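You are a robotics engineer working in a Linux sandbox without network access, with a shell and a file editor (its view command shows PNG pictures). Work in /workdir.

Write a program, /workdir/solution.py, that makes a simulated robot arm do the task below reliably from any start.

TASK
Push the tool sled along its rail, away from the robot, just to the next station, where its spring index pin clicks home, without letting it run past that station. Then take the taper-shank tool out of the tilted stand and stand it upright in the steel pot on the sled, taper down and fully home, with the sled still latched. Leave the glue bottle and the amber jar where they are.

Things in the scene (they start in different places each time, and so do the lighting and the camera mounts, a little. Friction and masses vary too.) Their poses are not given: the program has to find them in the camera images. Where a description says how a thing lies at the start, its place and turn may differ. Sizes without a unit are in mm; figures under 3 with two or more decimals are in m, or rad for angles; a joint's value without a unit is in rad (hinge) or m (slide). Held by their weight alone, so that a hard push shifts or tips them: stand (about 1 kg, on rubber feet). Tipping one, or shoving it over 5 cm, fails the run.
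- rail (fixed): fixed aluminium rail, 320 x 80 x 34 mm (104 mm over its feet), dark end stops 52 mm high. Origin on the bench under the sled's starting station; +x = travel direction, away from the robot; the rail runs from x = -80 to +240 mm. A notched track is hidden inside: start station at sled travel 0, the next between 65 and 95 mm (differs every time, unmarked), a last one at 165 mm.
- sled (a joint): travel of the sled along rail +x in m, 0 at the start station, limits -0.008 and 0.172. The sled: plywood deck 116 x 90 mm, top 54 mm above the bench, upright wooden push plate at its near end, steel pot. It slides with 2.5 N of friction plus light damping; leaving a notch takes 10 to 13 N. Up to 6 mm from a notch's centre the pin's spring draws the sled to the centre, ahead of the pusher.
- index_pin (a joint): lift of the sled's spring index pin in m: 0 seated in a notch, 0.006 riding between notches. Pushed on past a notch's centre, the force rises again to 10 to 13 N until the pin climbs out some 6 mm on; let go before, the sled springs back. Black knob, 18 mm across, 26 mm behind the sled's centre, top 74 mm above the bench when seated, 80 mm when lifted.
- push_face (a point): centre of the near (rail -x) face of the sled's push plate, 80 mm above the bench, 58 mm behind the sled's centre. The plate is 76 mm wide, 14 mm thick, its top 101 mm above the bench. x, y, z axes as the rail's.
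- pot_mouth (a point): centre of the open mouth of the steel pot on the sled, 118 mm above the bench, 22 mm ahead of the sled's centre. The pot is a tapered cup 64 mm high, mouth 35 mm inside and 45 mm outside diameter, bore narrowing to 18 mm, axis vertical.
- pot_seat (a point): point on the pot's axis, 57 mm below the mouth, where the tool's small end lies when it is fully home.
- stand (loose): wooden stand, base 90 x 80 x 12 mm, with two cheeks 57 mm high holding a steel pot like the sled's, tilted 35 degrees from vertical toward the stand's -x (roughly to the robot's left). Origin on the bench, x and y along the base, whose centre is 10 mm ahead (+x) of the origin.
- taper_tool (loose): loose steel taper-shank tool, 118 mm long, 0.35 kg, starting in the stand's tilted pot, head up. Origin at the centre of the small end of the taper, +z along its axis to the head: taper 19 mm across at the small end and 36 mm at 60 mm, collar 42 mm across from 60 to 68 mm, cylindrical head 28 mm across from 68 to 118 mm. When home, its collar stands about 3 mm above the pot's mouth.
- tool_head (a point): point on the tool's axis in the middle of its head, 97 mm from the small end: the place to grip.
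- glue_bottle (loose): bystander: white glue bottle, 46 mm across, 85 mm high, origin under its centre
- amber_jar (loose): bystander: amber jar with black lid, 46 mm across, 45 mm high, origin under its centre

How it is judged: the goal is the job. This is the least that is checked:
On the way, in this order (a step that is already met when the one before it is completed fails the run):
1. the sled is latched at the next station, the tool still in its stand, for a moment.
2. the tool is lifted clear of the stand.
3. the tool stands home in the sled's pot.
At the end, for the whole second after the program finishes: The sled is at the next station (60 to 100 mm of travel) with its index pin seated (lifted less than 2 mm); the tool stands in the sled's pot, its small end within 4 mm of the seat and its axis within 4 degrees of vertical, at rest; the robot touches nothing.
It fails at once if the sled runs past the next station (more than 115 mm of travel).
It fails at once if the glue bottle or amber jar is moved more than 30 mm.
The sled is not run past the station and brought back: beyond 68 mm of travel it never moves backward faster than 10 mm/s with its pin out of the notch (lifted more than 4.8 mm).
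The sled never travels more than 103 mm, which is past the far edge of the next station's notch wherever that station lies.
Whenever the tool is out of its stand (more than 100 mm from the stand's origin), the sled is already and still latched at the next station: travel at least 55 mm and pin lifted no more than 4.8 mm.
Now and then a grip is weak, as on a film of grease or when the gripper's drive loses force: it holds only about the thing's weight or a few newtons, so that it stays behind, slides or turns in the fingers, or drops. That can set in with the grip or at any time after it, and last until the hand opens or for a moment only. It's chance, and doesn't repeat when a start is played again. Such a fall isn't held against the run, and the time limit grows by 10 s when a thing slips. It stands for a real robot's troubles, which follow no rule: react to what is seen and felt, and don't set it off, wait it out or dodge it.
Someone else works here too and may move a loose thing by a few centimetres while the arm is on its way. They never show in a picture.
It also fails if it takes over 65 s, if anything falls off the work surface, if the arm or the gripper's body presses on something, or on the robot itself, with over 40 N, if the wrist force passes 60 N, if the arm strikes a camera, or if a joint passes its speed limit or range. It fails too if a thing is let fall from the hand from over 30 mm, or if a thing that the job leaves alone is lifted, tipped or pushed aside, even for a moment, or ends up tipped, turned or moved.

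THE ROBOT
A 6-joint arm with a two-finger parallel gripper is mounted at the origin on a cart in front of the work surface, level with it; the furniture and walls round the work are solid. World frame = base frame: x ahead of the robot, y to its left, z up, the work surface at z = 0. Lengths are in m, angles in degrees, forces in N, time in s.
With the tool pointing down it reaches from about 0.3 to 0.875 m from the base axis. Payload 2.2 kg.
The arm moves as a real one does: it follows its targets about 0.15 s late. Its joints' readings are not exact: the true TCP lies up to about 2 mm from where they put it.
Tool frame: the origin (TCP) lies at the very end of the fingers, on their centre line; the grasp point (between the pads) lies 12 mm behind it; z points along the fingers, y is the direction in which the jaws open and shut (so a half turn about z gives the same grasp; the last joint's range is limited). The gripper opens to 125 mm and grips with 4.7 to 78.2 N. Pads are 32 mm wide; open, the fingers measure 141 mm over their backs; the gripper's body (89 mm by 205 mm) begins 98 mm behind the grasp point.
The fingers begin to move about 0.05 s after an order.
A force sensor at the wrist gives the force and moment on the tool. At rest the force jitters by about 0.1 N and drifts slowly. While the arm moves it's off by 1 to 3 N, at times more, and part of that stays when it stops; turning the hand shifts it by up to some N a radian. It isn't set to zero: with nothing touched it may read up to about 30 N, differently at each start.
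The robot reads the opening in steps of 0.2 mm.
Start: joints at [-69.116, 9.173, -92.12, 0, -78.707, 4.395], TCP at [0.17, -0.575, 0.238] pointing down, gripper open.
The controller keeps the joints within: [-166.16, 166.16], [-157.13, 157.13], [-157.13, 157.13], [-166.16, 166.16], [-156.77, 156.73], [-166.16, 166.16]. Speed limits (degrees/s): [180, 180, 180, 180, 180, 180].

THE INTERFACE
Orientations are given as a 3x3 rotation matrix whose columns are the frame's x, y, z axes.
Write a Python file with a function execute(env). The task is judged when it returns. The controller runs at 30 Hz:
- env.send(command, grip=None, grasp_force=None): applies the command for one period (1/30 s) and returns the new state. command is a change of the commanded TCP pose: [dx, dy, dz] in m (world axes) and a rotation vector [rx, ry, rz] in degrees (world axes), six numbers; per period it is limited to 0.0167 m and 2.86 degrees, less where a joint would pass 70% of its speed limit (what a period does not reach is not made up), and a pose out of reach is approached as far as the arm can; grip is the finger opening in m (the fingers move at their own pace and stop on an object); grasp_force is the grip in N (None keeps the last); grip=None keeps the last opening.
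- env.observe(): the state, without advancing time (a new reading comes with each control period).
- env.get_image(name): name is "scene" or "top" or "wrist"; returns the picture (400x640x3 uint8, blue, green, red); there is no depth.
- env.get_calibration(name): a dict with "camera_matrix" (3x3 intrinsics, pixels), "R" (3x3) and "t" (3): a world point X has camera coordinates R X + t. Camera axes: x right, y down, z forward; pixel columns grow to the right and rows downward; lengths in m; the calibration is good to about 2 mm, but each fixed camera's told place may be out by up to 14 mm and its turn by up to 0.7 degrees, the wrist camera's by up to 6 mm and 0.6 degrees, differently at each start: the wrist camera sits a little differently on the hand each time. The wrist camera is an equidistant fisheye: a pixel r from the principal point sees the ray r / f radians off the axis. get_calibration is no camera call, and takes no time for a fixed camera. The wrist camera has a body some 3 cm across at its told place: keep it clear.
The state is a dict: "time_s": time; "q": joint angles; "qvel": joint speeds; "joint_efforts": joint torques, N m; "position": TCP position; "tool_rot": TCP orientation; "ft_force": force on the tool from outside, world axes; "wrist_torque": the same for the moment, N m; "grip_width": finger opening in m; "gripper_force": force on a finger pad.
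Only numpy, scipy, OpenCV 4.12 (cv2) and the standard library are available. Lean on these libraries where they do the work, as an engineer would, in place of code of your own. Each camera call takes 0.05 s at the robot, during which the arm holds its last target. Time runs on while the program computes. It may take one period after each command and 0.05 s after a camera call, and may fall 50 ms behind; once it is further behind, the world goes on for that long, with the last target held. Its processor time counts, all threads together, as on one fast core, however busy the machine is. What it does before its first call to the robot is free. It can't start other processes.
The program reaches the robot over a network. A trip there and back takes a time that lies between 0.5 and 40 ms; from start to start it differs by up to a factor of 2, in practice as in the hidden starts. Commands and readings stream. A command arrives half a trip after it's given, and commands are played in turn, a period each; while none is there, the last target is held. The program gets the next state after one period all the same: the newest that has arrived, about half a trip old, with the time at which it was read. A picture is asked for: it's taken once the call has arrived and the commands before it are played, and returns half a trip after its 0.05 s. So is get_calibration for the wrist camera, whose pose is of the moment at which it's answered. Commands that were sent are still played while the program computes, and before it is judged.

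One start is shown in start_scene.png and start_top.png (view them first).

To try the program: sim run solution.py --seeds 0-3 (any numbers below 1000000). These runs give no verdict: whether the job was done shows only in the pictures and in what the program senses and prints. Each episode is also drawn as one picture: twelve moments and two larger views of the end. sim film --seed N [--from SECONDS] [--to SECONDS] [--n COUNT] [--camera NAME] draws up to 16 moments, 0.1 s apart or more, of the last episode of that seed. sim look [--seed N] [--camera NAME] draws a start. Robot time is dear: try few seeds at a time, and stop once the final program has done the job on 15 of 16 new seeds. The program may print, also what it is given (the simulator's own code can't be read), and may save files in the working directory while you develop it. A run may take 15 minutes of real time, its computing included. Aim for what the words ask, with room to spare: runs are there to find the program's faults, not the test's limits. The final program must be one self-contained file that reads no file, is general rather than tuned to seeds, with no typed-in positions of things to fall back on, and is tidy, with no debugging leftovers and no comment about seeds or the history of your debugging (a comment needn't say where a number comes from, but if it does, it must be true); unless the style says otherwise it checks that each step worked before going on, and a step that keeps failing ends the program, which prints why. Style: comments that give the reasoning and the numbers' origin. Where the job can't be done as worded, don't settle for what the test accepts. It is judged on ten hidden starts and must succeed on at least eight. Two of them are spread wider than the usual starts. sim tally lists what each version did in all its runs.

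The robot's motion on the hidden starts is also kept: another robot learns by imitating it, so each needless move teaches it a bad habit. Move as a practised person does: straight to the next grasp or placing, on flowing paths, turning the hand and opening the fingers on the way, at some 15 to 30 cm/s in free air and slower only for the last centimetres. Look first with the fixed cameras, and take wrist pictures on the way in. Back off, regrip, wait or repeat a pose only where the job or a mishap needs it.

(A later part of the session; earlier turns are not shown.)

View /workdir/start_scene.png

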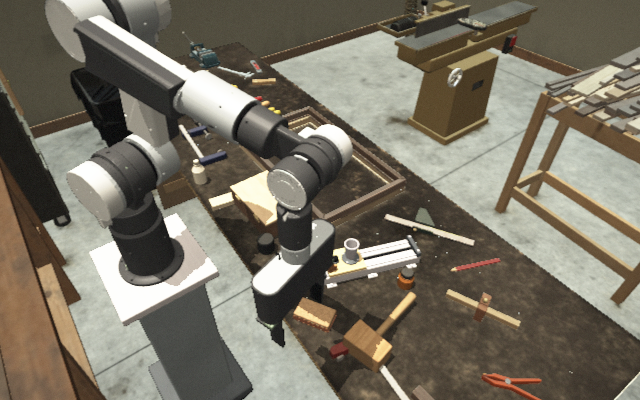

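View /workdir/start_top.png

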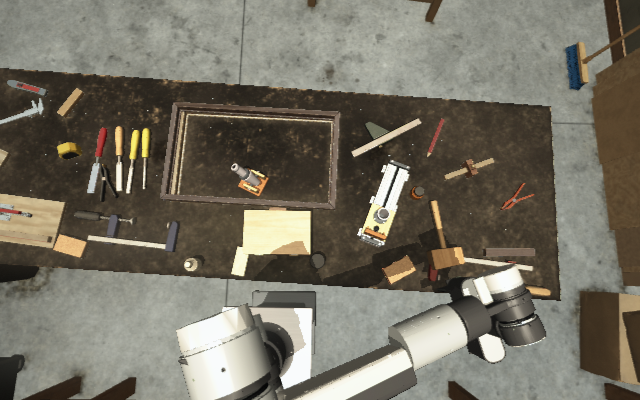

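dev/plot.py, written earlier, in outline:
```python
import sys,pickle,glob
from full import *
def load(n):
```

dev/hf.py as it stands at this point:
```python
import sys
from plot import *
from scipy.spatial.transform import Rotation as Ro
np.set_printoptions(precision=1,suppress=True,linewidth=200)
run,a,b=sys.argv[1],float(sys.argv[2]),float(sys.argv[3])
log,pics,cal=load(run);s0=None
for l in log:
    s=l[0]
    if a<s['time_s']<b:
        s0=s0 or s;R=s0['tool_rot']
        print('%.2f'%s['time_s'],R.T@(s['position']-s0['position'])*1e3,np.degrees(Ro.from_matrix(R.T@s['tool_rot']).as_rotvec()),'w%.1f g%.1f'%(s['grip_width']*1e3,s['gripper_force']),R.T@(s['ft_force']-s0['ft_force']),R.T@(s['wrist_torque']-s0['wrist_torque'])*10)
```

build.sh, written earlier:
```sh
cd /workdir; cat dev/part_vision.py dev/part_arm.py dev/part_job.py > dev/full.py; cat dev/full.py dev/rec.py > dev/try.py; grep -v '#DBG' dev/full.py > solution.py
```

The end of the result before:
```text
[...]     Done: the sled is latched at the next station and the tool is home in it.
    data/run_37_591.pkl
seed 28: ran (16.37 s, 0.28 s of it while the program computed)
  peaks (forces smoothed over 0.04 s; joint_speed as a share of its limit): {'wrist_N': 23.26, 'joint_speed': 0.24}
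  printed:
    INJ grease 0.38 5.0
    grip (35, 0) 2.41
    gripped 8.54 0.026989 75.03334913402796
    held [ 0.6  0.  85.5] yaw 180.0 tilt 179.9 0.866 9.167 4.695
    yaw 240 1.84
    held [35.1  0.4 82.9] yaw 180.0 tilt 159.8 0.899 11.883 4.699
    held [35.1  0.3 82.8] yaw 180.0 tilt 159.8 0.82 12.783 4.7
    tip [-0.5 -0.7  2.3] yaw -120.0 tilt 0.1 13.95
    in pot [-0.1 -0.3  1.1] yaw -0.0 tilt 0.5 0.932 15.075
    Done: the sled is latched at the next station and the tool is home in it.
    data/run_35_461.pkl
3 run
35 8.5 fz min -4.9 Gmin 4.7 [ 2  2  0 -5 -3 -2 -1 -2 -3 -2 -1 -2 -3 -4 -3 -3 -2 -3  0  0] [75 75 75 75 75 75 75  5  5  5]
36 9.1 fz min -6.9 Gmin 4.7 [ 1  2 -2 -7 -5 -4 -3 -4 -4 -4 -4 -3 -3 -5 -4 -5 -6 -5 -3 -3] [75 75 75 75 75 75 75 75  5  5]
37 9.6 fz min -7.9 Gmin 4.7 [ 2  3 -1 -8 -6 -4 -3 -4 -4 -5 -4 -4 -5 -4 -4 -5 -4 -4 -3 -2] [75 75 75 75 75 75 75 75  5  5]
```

```bash
cd /workdir && F="grep -v -e ^.....\[ -e ^....cal -e top.s -e ^....sled -e drawn -e click -e ^....stand -e ^....pushed"; echo '{"mode":"grease","delay":[2.0,2.0],"dur":[9,9],"salt":3,"move":0,"ram":16}' > dev/inj.json;  sim run dev/try_inject.py --seeds 29 | $F; echo '{"mode":"drop","delay":[1.3,1.7],"dur":[1,1],"salt":2,"move":0}' > dev/inj.json;  sim run dev/try_inject.py --seeds 22,30 | $F
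```

```text
seed 29: ran (20.32 s, 0.38 s of it while the program computed)
  peaks (forces smoothed over 0.04 s; joint_speed as a share of its limit): {'wrist_N': 23.04, 'joint_speed': 0.32}
  printed:
    INJ grease 2.0 9.0
    grip (35, 0) 1.99
    gripped 8.34 0.026989 75.02742100507021
    RAM 18.074148414042643
    held [ 0.3 -0.1 93.1] yaw -180.0 tilt 179.2 0.868 11.033 4.683
    11.0 s: the tool slides in the fingers; gripping again
    held [ -1.    0.4 108. ] yaw -180.0 tilt 178.8 0.815 11.367 4.69
    grip (35, 0) 0.53
    gripped 12.6 0.026989 75.0559875369072
    held [ 0.2  0.  85.5] yaw -180.0 tilt 180.0 0.849 13.525 75.0
    yaw 200 1.61
    held [ 0.2 -0.  85.5] yaw -180.0 tilt 180.0 0.943 16.042 74.999
    held [ 0.1  0.  85.5] yaw -180.0 tilt 179.9 0.83 16.733 75.0
    tip [-0.6 -0.1  1.3] yaw -160.0 tilt 0.1 17.9
    in pot [-0.4 -0.1 -0. ] yaw 0.0 tilt 0.1 0.853 19.017
    Done: the sled is latched at the next station and the tool is home in it.
    data/run_38_493.pkl
1 run
seed 22: ran (42.44 s, 7.71 s of it while the program computed)
  peaks (forces smoothed over 0.04 s; joint_speed as a share of its limit): {'wrist_N': 22.55, 'joint_speed': 0.31}
  printed:
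    INJ drop 1.39 1.0
    grip (35, 0) 2.2
    gripped 9.03 0.026989 75.0424475222826
    held [ 0.   0.  85.5] yaw -180.0 tilt 180.0 0.877 9.65 74.986
    yaw 180 1.9
    11.6 s: the tool slipped out of the fingers
    in pot [-0.2  0.  -0.4] yaw -0.0 tilt 1.1 0.0 11.933
    in stand [ 0.   0.3 -1.5] yaw -0.0 tilt 0.7 0.0 11.933
    on bench [509.7 352.6  23.2] yaw -131.8 tilt 91.7 0.592 11.933
    in pot [ 0.1  0.  -0.2] yaw -0.0 tilt 0.7 0.0 12.6
    in stand [ 0.   0.3 -1.5] yaw -0.0 tilt 0.9 0.361 12.6
    on bench [504.8 338.7  33.7] yaw -144.9 tilt 112.9 0.581 12.6
    in stand [ 0.1 -0.1 22. ] yaw 0.0 tilt 1.0 0.207 14.192
    on bench [396.8 188.4  29.6] yaw -93.8 tilt 54.7 0.569 14.192
    in stand [ 0.3  0.3 -1.1] yaw -0.0 tilt 2.0 0.0 16.175
    on bench [430.8 263.1  29.3] yaw 47.4 tilt 94.2 0.909 16.175
      rest [429.2 265.4  19.5] yaw 46.4 tilt 90.2 0.927 16.958
    grip (np.float64(15.0), 0) 2.23
    fallen [428.9 263.7  23.3] yaw 47.1 tilt 92.7 0.821 18.025
    fallen [428.7 264.2  22.6] yaw 47.2 tilt 92.7 0.748 18.35
    19.7 s: the way down to the tool is blocked
    in stand [-0.1  0.3  1.7] yaw 0.0 tilt 2.3 0.0 21.058
    on bench [428.4 262.7  21.8] yaw 47.0 tilt 93.4 0.838 21.058
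      rest [428.1 262.3  20.8] yaw 47.0 tilt 93.3 0.832 21.792
    grip (np.float64(15.0), 0) 1.99
    fallen [428.5 263.2  23.1] yaw 47.0 tilt 93.1 0.808 22.467
    fallen [428.  263.2  22.6] yaw 47.0 tilt 93.1 0.767 22.892
    24.1 s: the way down to the tool is blocked
    in stand [-0.3 -0.  13.9] yaw -0.0 tilt 0.7 0.0 25.433
    on bench [427.8 262.2  20.7] yaw 46.9 tilt 93.3 0.851 25.433
      rest [428.2 262.3  20.6] yaw 47.1 tilt 93.1 0.867 26.2
    grip (np.float64(15.0), 0) 2.11
    fallen [427.7 262.6  22.8] yaw 47.2 tilt 93.8 0.724 26.867
    fallen [425.4 262.1  21.3] yaw 47.8 tilt 93.5 0.515 27.317
    28.8 s: the way down to the tool is blocked
    in stand [-0.  -0.1  0.4] yaw -0.0 tilt 0.8 0.0 30.217
    on bench [413.2 237.3  93.4] yaw 57.3 tilt 144.6 0.651 30.217
    in stand [-0.  -0.1  0.1] yaw 0.0 tilt 0.3 0.0 30.842
    on bench [408.1 220.5  70. ] yaw 54.6 tilt 113.7 0.497 30.842
    in stand [0. 0. 0.] yaw 0.0 tilt 0.0 0.0 32.367
    on bench [430.5 264.2  27.7] yaw 47.2 tilt 93.4 0.723 32.367
      rest [426.5 262.3  18.9] yaw 47.6 tilt 94.4 0.694 33.175
    in stand [-0.1 -0.2 -0. ] yaw -0.0 tilt 0.9 0.0 34.308
    on bench [427.8 261.6  21.2] yaw 46.8 tilt 94.4 0.813 34.308
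      rest [427.9 262.2  20.6] yaw 46.6 tilt 93.6 0.837 35.208
    grip (np.float64(15.0), 0) 2.25
    fallen [428.6 262.2  22.3] yaw 46.9 tilt 93.3 0.95 36.217
    fallen [429.  263.6  23.8] yaw 46.9 tilt 93.0 0.954 36.65
    fallen [428.7 264.2  24.9] yaw 46.9 tilt 93.1 0.963 37.917
    38.7 s: the way down to the tool is blocked
    in stand [-0.1 -0.  -0.1] yaw -0.0 tilt 0.5 0.0 40.25
    on bench [429.5 263.9  24.2] yaw 46.6 tilt 93.5 0.948 40.25
      rest [429.4 263.7  24.4] yaw 46.5 tilt 94.0 0.953 41.05
    Stopped: the fallen tool lies where the fingers cannot get at it
    data/run_39_263.pkl
seed 30: ran (41.63 s, 3.84 s of it while the program computed)
  peaks (forces smoothed over 0.04 s; joint_speed as a share of its limit): {'wrist_N': 22.33, 'joint_speed': 0.43}
  printed:
    INJ drop 1.59 1.0
    grip (35, 0) 2.18
    gripped 9.98 0.026989 75.05541443824768
    held [-0.3  0.  85.5] yaw -180.0 tilt 179.8 0.877 10.6 74.998
    yaw 200 1.94
    12.7 s: the tool slipped out of the fingers
    in pot [-0.2  0.1 -0.7] yaw 0.0 tilt 1.4 0.0 13.125
    on bench [436.2 157.4   3.7] yaw 136.4 tilt 52.4 0.915 13.125
      rest [436.  157.3   3.1] yaw 136.6 tilt 52.3 0.91 13.908
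    grip (np.float64(15.0), 180) 2.41
    fallen [432.5 157.5   6.8] yaw 137.0 tilt 54.3 0.762 15.175
    fallen [433.  155.4   5.4] yaw 137.0 tilt 52.5 0.911 15.783
    fallen [433.2 154.7   3.3] yaw 137.1 tilt 52.6 0.928 16.95
    18.1 s: the way down to the tool is blocked
    in stand [ 0.3  0.  -0.9] yaw -0.0 tilt 1.4 0.329 19.483
    on bench [433.2 154.    5. ] yaw 136.9 tilt 51.7 0.953 19.483
      rest [433.  154.3   4.8] yaw 136.9 tilt 51.9 0.941 20.183
    grip (np.float64(15.0), 180) 0.78
    fallen [432.9 154.3   4.3] yaw 136.9 tilt 52.0 0.947 20.325
    fallen [432.8 154.9   2.1] yaw 137.2 tilt 52.5 0.94 21.058
    fallen [433.  155.    2.7] yaw 137.2 tilt 53.0 0.892 22.167
    23.6 s: the way down to the tool is blocked
    in stand [ 0.3  0.1 -1.8] yaw -0.0 tilt 0.8 0.31 24.933
    on bench [432.8 154.5   3.8] yaw 136.9 tilt 52.3 0.935 24.933
      rest [432.7 154.5   4. ] yaw 137.0 tilt 52.3 0.953 25.675
    grip (np.float64(15.0), 0) 4.25
    fallen [432.6 154.6   3.6] yaw 137.0 tilt 52.3 0.947 25.825
    fallen [435.5 154.8   4.1] yaw 136.3 tilt 51.8 0.868 28.258
    fallen [434.6 155.2   3.1] yaw 136.3 tilt 51.9 0.853 29.692
    30.8 s: the way down to the tool is blocked
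    in stand [-0.2  0.3  0.6] yaw -0.0 tilt 3.0 0.425 32.158
    on bench [437.9 151.2   9.1] yaw 136.4 tilt 51.2 0.866 32.158
      rest [437.2 152.1   7.4] yaw 136.5 tilt 51.4 0.833 32.875
    grip (np.float64(15.0), 180) 2.68
    fallen [436.8 152.7   6.5] yaw 136.5 tilt 51.5 0.853 33.008
    fallen [433.8 154.9   4.5] yaw 137.2 tilt 52.1 0.97 35.075
    fallen [433.3 154.9   3.6] yaw 136.8 tilt 52.5 0.941 36.65
    38.1 s: the way down to the tool is blocked
    in stand [ 0.  -0.  14.2] yaw -0.0 tilt 0.2 0.0 39.517
    on bench [431.2 157.8   3.2] yaw 135.3 tilt 55.0 0.871 39.517
      rest [433.1 155.1   4.6] yaw 136.9 tilt 52.3 0.964 40.242
    Stopped: the fallen tool lies where the fingers cannot get at it
    data/run_40_476.pkl
2 run
```

```bash
cd /workdir && cat dev/show.py; python3 - <<'E'
import sys;sys.path.insert(0,'dev')
from plot import *
import cv2
ims=[]
for run,ts in ((39,(16.1,18.3,19.9+1.1)),(40,(13.1,15.7,16.9))):
    log,pics,cal=load(run)
    row=[]
    for t in ts:
        p=min([p for p in pics if p[0]=='wrist'],key=lambda p:abs(p[3]['time_s']-t))
        row.append(cv2.resize(p[1][20:280,170:470],None,fx=1.8,fy=1.8,interpolation=cv2.INTER_CUBIC))
    ims.append(np.hstack(row))
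cv2.imwrite('dev/m.png',np.vstack(ims))
E
python3 dev/hf.py 39 19.0 19.9; python3 dev/hf.py 40 17.4 18.3
```

View /workdir/dev/m.png

```text
import sys
from plot import *
# show.py run t0 t1 [run t0 t1 ...]
a=sys.argv[1:];ims=[];full=a[-1]=='f'
for k in range(0,len(a)-2,3):
    log,pics,cal=load(a[k])
    for n,im,s0,s1 in pics:
        if float(a[k+1])<=s1['time_s']<=float(a[k+2]):
            c=im.copy() if full else cv2.resize(im[150:350,260:420],None,fx=3,fy=3,interpolation=cv2.INTER_CUBIC)
            cv2.putText(c,'%s %.2f'%(a[k],s1['time_s']),(5,20),0,.7,(0,255,0),2);ims.append(c)
w=3 if full else 4
while len(ims)%w: ims.append(ims[0]*0)
cv2.imwrite('dev/m.png',np.vstack([np.hstack(ims[i:i+w]) for i in range(0,len(ims),w)]))
19.01 [0. 0. 0.] [0. 0. 0.] w43.9 g0.0 [0. 0. 0.] [0. 0. 0.]
19.04 [-0.  -0.   1.3] [-0. -0. -0.] w43.9 g0.0 [-0.4 -0.2  0.5] [-0.  -0.1  0. ]
19.07 [-0.1 -0.   2.6] [-0.  -0.1 -0. ] w43.9 g0.0 [0.3 0.6 0.5] [-0.   0.1 -0. ]
19.11 [-0.1 -0.1  3.8] [-0.  -0.1 -0. ] w43.9 g0.0 [0.2 1.  0.1] [ 0.  0. -0.]
19.14 [-0.1 -0.1  5. ] [-0.  -0.2 -0. ] w43.9 g0.0 [ 0.3  0.7 -0.4] [ 0. -0.  0.]
19.18 [-0.2 -0.2  6.2] [-0.  -0.2 -0.1] w43.9 g0.0 [ 0.4  0.8 -0.2] [-0.1 -0.1 -0. ]
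19.21 [-0.2 -0.2  7.5] [-0.  -0.2 -0.1] w43.9 g0.0 [ 0.3 -0.1  0.4] [ 0.  -0.1  0.1]
19.24 [-0.2 -0.2  8.7] [-0.  -0.3 -0.1] w43.9 g0.0 [0.5 0.5 0.4] [-0.  -0.2 -0. ]
19.27 [-0.2 -0.2  9.9] [-0.  -0.3 -0.1] w43.9 g0.0 [ 0.6 -0.1  0.3] [-0.1 -0.1 -0. ]
19.31 [-0.2 -0.3 11.1] [-0.  -0.3 -0.1] w43.9 g0.0 [0.7 0.  0.2] [-0.1 -0.  -0. ]
19.34 [-0.2 -0.3 12.3] [-0.  -0.4 -0.1] w43.9 g0.0 [0.5 0.3 0.7] [-0.1  0.  -0. ]
19.38 [-0.2 -0.3 13.5] [-0.  -0.4 -0.1] w43.9 g0.0 [0.8 0.5 0.5] [-0.1  0.1 -0.1]
19.41 [-0.2 -0.3 14.6] [-0.  -0.4 -0.1] w43.9 g2.4 [ 0.7 -0.4 -2.5] [-0.   0.5 -0. ]
19.44 [-0.1 -0.2 14.9] [-0.1 -0.5 -0.1] w43.9 g3.6 [-0.5 -0.9 -6.6] [ 1.1 -3.4  0.5]
19.48 [-0.1 -0.2 15. ] [-0.1 -0.5 -0.1] w43.9 g4.7 [-1.7 -1.5 -9.1] [ 1.5 -4.7  0.4]
19.51 [-0.  -0.2 15.1] [-0.1 -0.5 -0.2] w43.9 g7.2 [ -2.9  -2.  -13.5] [ 2.4 -7.3  0.6]
19.54 [-0.  -0.2 15.2] [-0.1 -0.5 -0.2] w43.9 g7.2 [ -2.7  -2.  -13.6] [ 2.  -7.2  0.7]
19.57 [-0.1 -0.2 15.1] [-0.1 -0.5 -0.2] w43.9 g4.3 [-1.1 -0.7 -7.9] [ 0.2 -3.9  0.4]
19.61 [-0.2 -0.3 14.9] [-0.1 -0.5 -0.2] w43.9 g1.8 [ 0.2  0.3 -3.2] [-0.4 -1.2  0.4]
19.64 [-0.2 -0.3 14.5] [-0.1 -0.5 -0.2] w43.9 g0.2 [ 0.9  0.3 -0.1] [-0.1  0.4 -0.1]
19.68 [-0.5 -0.3 13.9] [-0.1 -0.6 -0.2] w43.9 g0.0 [0.3 0.3 0.7] [-0.2  0.1  0. ]
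19.71 [-0.7 -0.3 13.2] [-0.1 -0.6 -0.2] w43.9 g0.0 [0.3 0.4 0.1] [-0.1  0.  -0.1]
19.74 [-0.7 -0.3 12.5] [-0.1 -0.6 -0.2] w43.9 g0.0 [0.2 0.2 0.2] [-0.1 -0.  -0. ]
19.77 [-0.6 -0.3 11.8] [-0.1 -0.6 -0.2] w43.9 g0.0 [ 0.9 -0.3  0.5] [ 0.1  0.2 -0. ]
19.81 [-0.6 -0.2 11.3] [-0.1 -0.5 -0.2] w43.9 g0.0 [0.6 0.2 0.7] [-0.1  0.2  0.1]
19.84 [-0.6 -0.2 10.8] [-0.1 -0.5 -0.2] w43.9 g0.0 [0.6 0.4 0.6] [-0.2  0.1 -0.1]
19.88 [-0.6 -0.2 10.4] [-0.1 -0.5 -0.2] w43.9 g0.0 [0.6 0.6 0.4] [-0.2  0.2 -0. ]
17.43 [0. 0. 0.] [0. 0. 0.] w43.9 g0.0 [0. 0. 0.] [0. 0. 0.]
17.47 [-0.  -0.1  1.2] [ 0. -0.  0.] w43.9 g0.0 [ 0.  -0.3  0.1] [ 0.1  0.1 -0.1]
17.50 [-0.1 -0.1  2.3] [-0. -0.  0.] w43.9 g0.0 [ 0.2 -0.   0.3] [ 0.1 -0.  -0.1]
17.53 [-0.2 -0.1  3.4] [-0.  -0.1  0. ] w43.9 g0.0 [ 0.1  0.  -0.2] [-0.   0.2 -0. ]
17.57 [-0.2 -0.1  4.6] [-0.  -0.1  0. ] w43.9 g0.0 [ 0.9  0.2 -0.1] [-0.   0.1  0. ]
17.60 [-0.3 -0.1  5.7] [-0.  -0.1  0. ] w43.9 g0.0 [ 0.   0.2 -0.3] [ 0.1  0.  -0.1]
17.63 [-0.3 -0.2  6.9] [-0.  -0.1  0. ] w43.9 g0.0 [ 0.1 -0.4  0. ] [ 0.1 -0.  -0.1]
17.67 [-0.4 -0.2  8. ] [-0.  -0.2  0. ] w43.9 g0.0 [-0.1 -0.4  0.1] [ 0.1  0.1 -0. ]
17.70 [-0.5 -0.2  9.2] [-0.  -0.2  0. ] w43.9 g0.0 [-0.1 -0.4 -0.5] [ 0.   0.1 -0.2]
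17.73 [-0.5 -0.2 10.3] [-0.  -0.2  0. ] w43.9 g0.0 [ 0.3 -0.4 -0.7] [ 0.   0.1 -0.2]
17.77 [-0.6 -0.2 11.5] [-0.  -0.2  0. ] w43.9 g0.0 [ 0.4 -0.5 -0.6] [ 0.   0.1 -0.1]
17.80 [-0.6 -0.3 12.6] [-0.  -0.3  0. ] w43.9 g0.0 [ 0.  -0.9  0. ] [-0.1  0.  -0.2]
17.83 [-0.7 -0.3 13.8] [-0.  -0.3  0.1] w43.9 g0.0 [ 0.3 -0.4 -0. ] [-0.  -0.  -0.2]
17.87 [-0.7 -0.3 14.9] [-0.  -0.3  0.1] w43.9 g0.0 [ 0.  -0.7  0.2] [-0.1  0.1 -0.1]
17.90 [-0.8 -0.4 16. ] [-0.  -0.3  0.1] w43.9 g2.8 [ 0.8  0.2 -3.8] [ 0.1  0.4 -0.1]
17.93 [-1.  -0.3 16.3] [-0.  -0.4  0.1] w43.9 g4.0 [ 2.1 -1.  -8. ] [4.  4.2 0.5]
17.97 [-1.  -0.3 16.4] [ 0.  -0.4  0.1] w43.9 g6.3 [  3.2  -1.2 -12.4] [5.6 6.  0.9]
18.00 [-1.  -0.3 16.5] [ 0.  -0.4  0.1] w43.9 g6.4 [  3.   -1.2 -12.6] [6.  5.5 0.8]
18.03 [-1.  -0.3 16.4] [ 0.  -0.4  0.1] w43.9 g4.1 [ 1.7 -0.3 -8. ] [1.9 3.5 0.3]
18.07 [-0.9 -0.4 16.1] [ 0.  -0.4  0. ] w43.9 g1.0 [-0.3 -0.2 -2. ] [-0.7 -0.4 -0.1]
18.10 [-0.5 -0.4 15.7] [ 0.  -0.4  0. ] w43.9 g0.0 [-0.1 -0.1  0.3] [-0.2 -0.3 -0.1]
18.13 [ 0.1 -0.7 15.1] [ 0.1 -0.3  0. ] w43.9 g0.0 [ 0.3 -0.2  0.3] [ 0.2  0.6 -0.2]
18.17 [ 0.4 -0.7 14.3] [ 0.1 -0.3  0. ] w43.9 g0.0 [ 0.2 -0.3 -0. ] [ 0.1  0.6 -0.2]
18.20 [ 0.3 -0.6 13.6] [ 0.1 -0.3  0. ] w43.9 g0.0 [-0.4 -0.4 -0.1] [-0.2  0.2 -0.1]
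18.23 [ 0.1 -0.5 12.9] [ 0.1 -0.3  0. ] w43.9 g0.0 [-0.5 -0.2 -0.2] [-0.1 -0.  -0.2]
18.27 [ 0.  -0.5 12.4] [ 0.1 -0.3  0. ] w43.9 g0.0 [-0.5 -0.7  0. ] [-0.1  0.1 -0.1]
```

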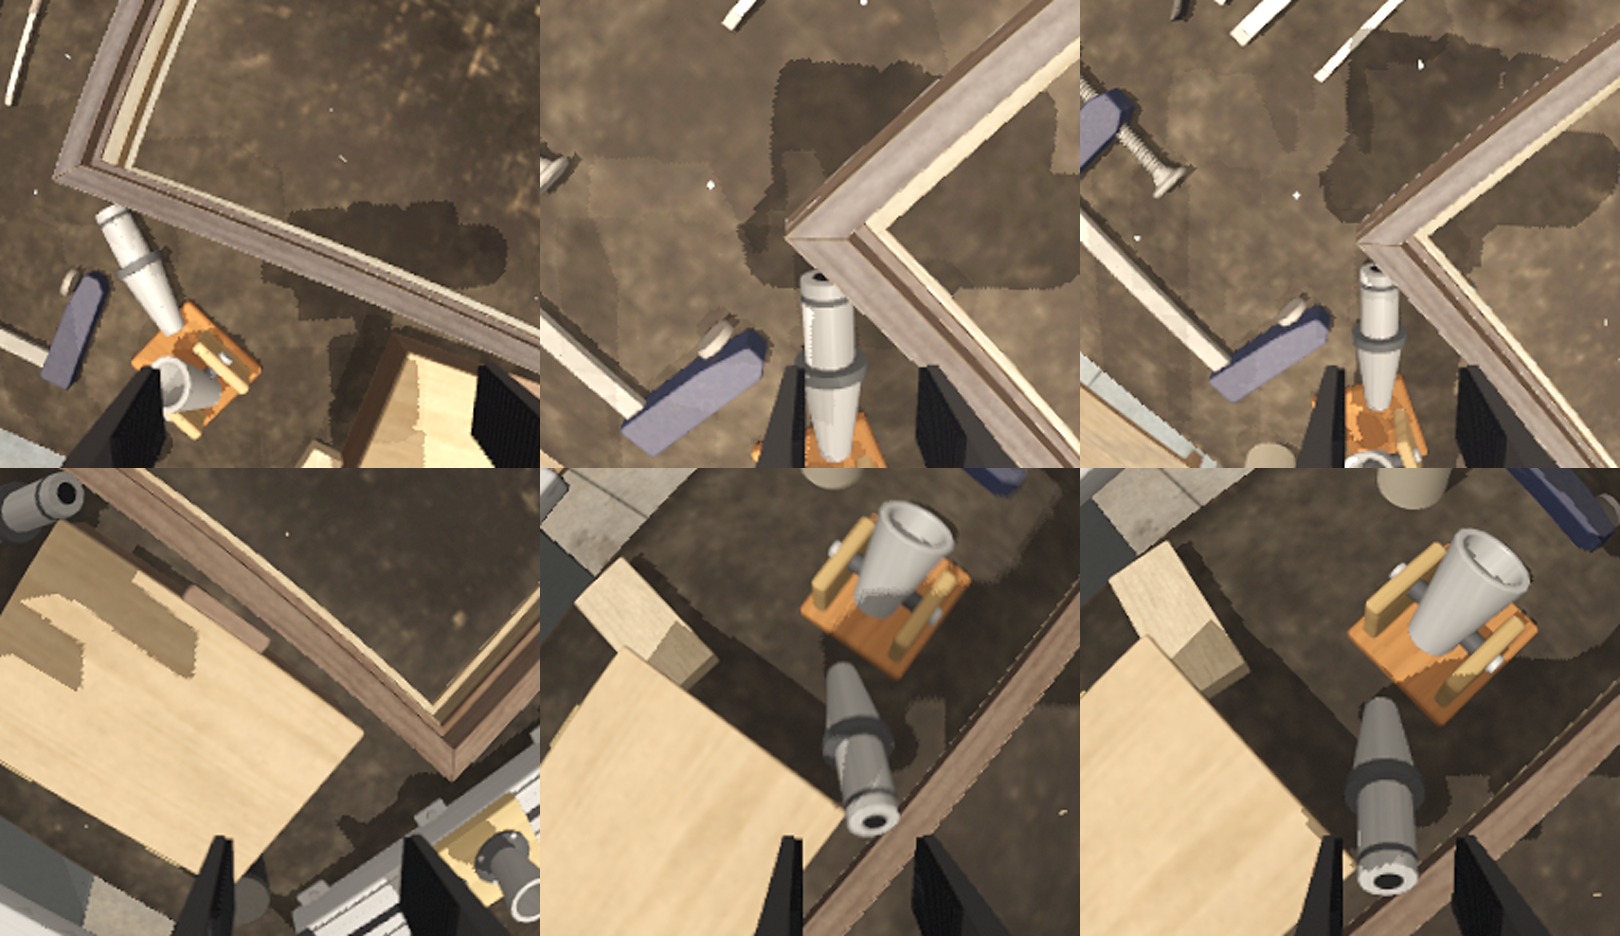

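```bash
cd /workdir && sh dev/build.sh && awk 'length>100' solution.py; python3 -m pyflakes solution.py 2>/dev/null; grep -n -i -e dbg -e seed -e trial -e "open(" solution.py; grep -n "print" solution.py; sed -n '/def lift/,/def seat/p' solution.py; md5sum solution.py; sim run solution.py --seeds 100-107
```

```text
1068:        self.open()
1127:    def open(self):
1140:        self.open()
722:                print(f"{self.arm.time:.1f} s: {mishap}")
726:                print("Done: the sled is latched at the next station and the tool is home in it.")
1053:        print(f"{arm.time:.1f} s: {trouble}; gripping again")
1094:            print(f"{arm.time:.1f} s: the tool did not meet its seat; lining it up again")
1200:        print("Stopped:", why)
    def lift(self, twist):
        """Draw the tool out and up. If it sticks, or the grip proves weak in the first
        centimetres, set it down again, open, and return False.

        A slip can drive the tool into the taper, which then holds well enough to lift the stand.
        Twisted while it is pulled, it screws itself free.
        """
        arm = self.arm
        head = apply(self.held, TOOL_HEAD * Z)  # in the hand
        start, gripped = arm.lead, arm.hand
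        looked, trouble = False, None

        def stuck():
            return self.place != "bench" and self.unladen - arm.state["ft_force"][2] > SNAG

        def in_trouble():
            nonlocal looked, trouble
            risen = distance(arm.hand, gripped)
            if stuck():
                trouble = "the tool sticks in its pot"
            elif risen < 25 * MM and arm.state["gripper_force"] < FIRM:
                trouble = "the grip is weak"
            elif risen > 11 * MM and not looked:
                looked = True
                self.see_held()
                if np.linalg.norm(apply(self.held, TOOL_HEAD * Z) - head) > 7 * MM:
                    trouble = "the tool slides in the fingers"
            return trouble

        route, origin = [], start
        if twist:
            tool = start @ self.held
            turn = np.copysign(25 * DEG, arm.joints[5])  # the way that unwinds the last joint
            origin = tool @ pose(turn=turn * Z) @ np.linalg.inv(self.held)
            route.append((shifted(origin, 6 * MM * tool[:3, 2]), SLOW))
        # At 8 cm/s the hand can still stop before pads that slide run off the head, 33 mm up.
        route += zip(self.way_out(origin), (0.08, FAST))
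        arm.watchers = [self.still_held]
        if not any(arm.move(goal, speed, in_trouble) for goal, speed in route):
            self.place = "hand"
            return True
        print(f"{arm.time:.1f} s: {trouble}; gripping again")
        back = apply(start, head) - apply(arm.command, head)
        if stuck():  # The stand is coming up too: put it back at once.
            arm.halt(shifted(arm.command, back))
            arm.wait(0.4)
        else:  # Go back down only as far as the tool has come up.
            arm.halt()
            arm.wait(0.2)
            if back[2] < -4 * MM:
                self.see_held()
                now, before = (apply(T, TOOL_HEAD * Z) for T in (arm.hand @ self.held, self.tool))
                height = now[2] - before[2]
                if height > 4 * MM:
                    arm.move(shifted(arm.lead, min(height / -back[2], 1) * back), 0.05)
                    arm.arrive(3 * MM)
        self.open()
        return False

    def seat(self):
368f31da69bfa0e2f83de913a503acc2  solution.py
seed 100: ran (23.42 s, 0.23 s of it while the program computed)
  peaks (forces smoothed over 0.04 s; joint_speed as a share of its limit): {'wrist_N': 23.76, 'joint_speed': 0.32}
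  printed:
    Done: the sled is latched at the next station and the tool is home in it.
seed 101: ran (16.12 s, 0.2 s of it while the program computed)
  peaks (forces smoothed over 0.04 s; joint_speed as a share of its limit): {'wrist_N': 22.52, 'joint_speed': 0.26}
  printed:
    Done: the sled is latched at the next station and the tool is home in it.
seed 102: ran (16.75 s, 0.31 s of it while the program computed)
  peaks (forces smoothed over 0.04 s; joint_speed as a share of its limit): {'wrist_N': 24.0, 'joint_speed': 0.24}
  printed:
    Done: the sled is latched at the next station and the tool is home in it.
seed 103: ran (16.94 s, 0.2 s of it while the program computed)
  peaks (forces smoothed over 0.04 s; joint_speed as a share of its limit): {'wrist_N': 23.23, 'joint_speed': 0.21}
  printed:
    Done: the sled is latched at the next station and the tool is home in it.
seed 104: ran (23.3 s, 0.31 s of it while the program computed)
  peaks (forces smoothed over 0.04 s; joint_speed as a share of its limit): {'wrist_N': 22.64, 'joint_speed': 0.32}
  printed:
    17.0 s: the grip is weak; gripping again
    Done: the sled is latched at the next station and the tool is home in it.
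seed 105: ran (16.22 s, 0.14 s of it while the program computed)
  peaks (forces smoothed over 0.04 s; joint_speed as a share of its limit): {'wrist_N': 24.12, 'joint_speed': 0.23}
  printed:
    Done: the sled is latched at the next station and the tool is home in it.
seed 106: ran (16.4 s, 0.21 s of it while the program computed)
  peaks (forces smoothed over 0.04 s; joint_speed as a share of its limit): {'wrist_N': 22.12, 'joint_speed': 0.26}
  printed:
    Done: the sled is latched at the next station and the tool is home in it.
seed 107: ran (16.53 s, 0.17 s of it while the program computed)
  peaks (forces smoothed over 0.04 s; joint_speed as a share of its limit): {'wrist_N': 22.12, 'joint_speed': 0.27}
  printed:
    Done: the sled is latched at the next station and the tool is home in it.
seed 100 drawn, picture: /workdir/pics/film_51_100.png
seed 101 drawn, picture: /workdir/pics/film_51_101.png
seed 102 drawn, picture: /workdir/pics/film_51_102.png
seed 103 drawn, picture: /workdir/pics/film_51_103.png
seed 104 drawn, picture: /workdir/pics/film_51_104.png
seed 105 drawn, picture: /workdir/pics/film_51_105.png
seed 106 drawn, picture: /workdir/pics/film_51_106.png
seed 107 drawn, picture: /workdir/pics/film_51_107.png
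8 run
```

View /workdir/pics/film_51_100.png

View /workdir/pics/film_51_104.png

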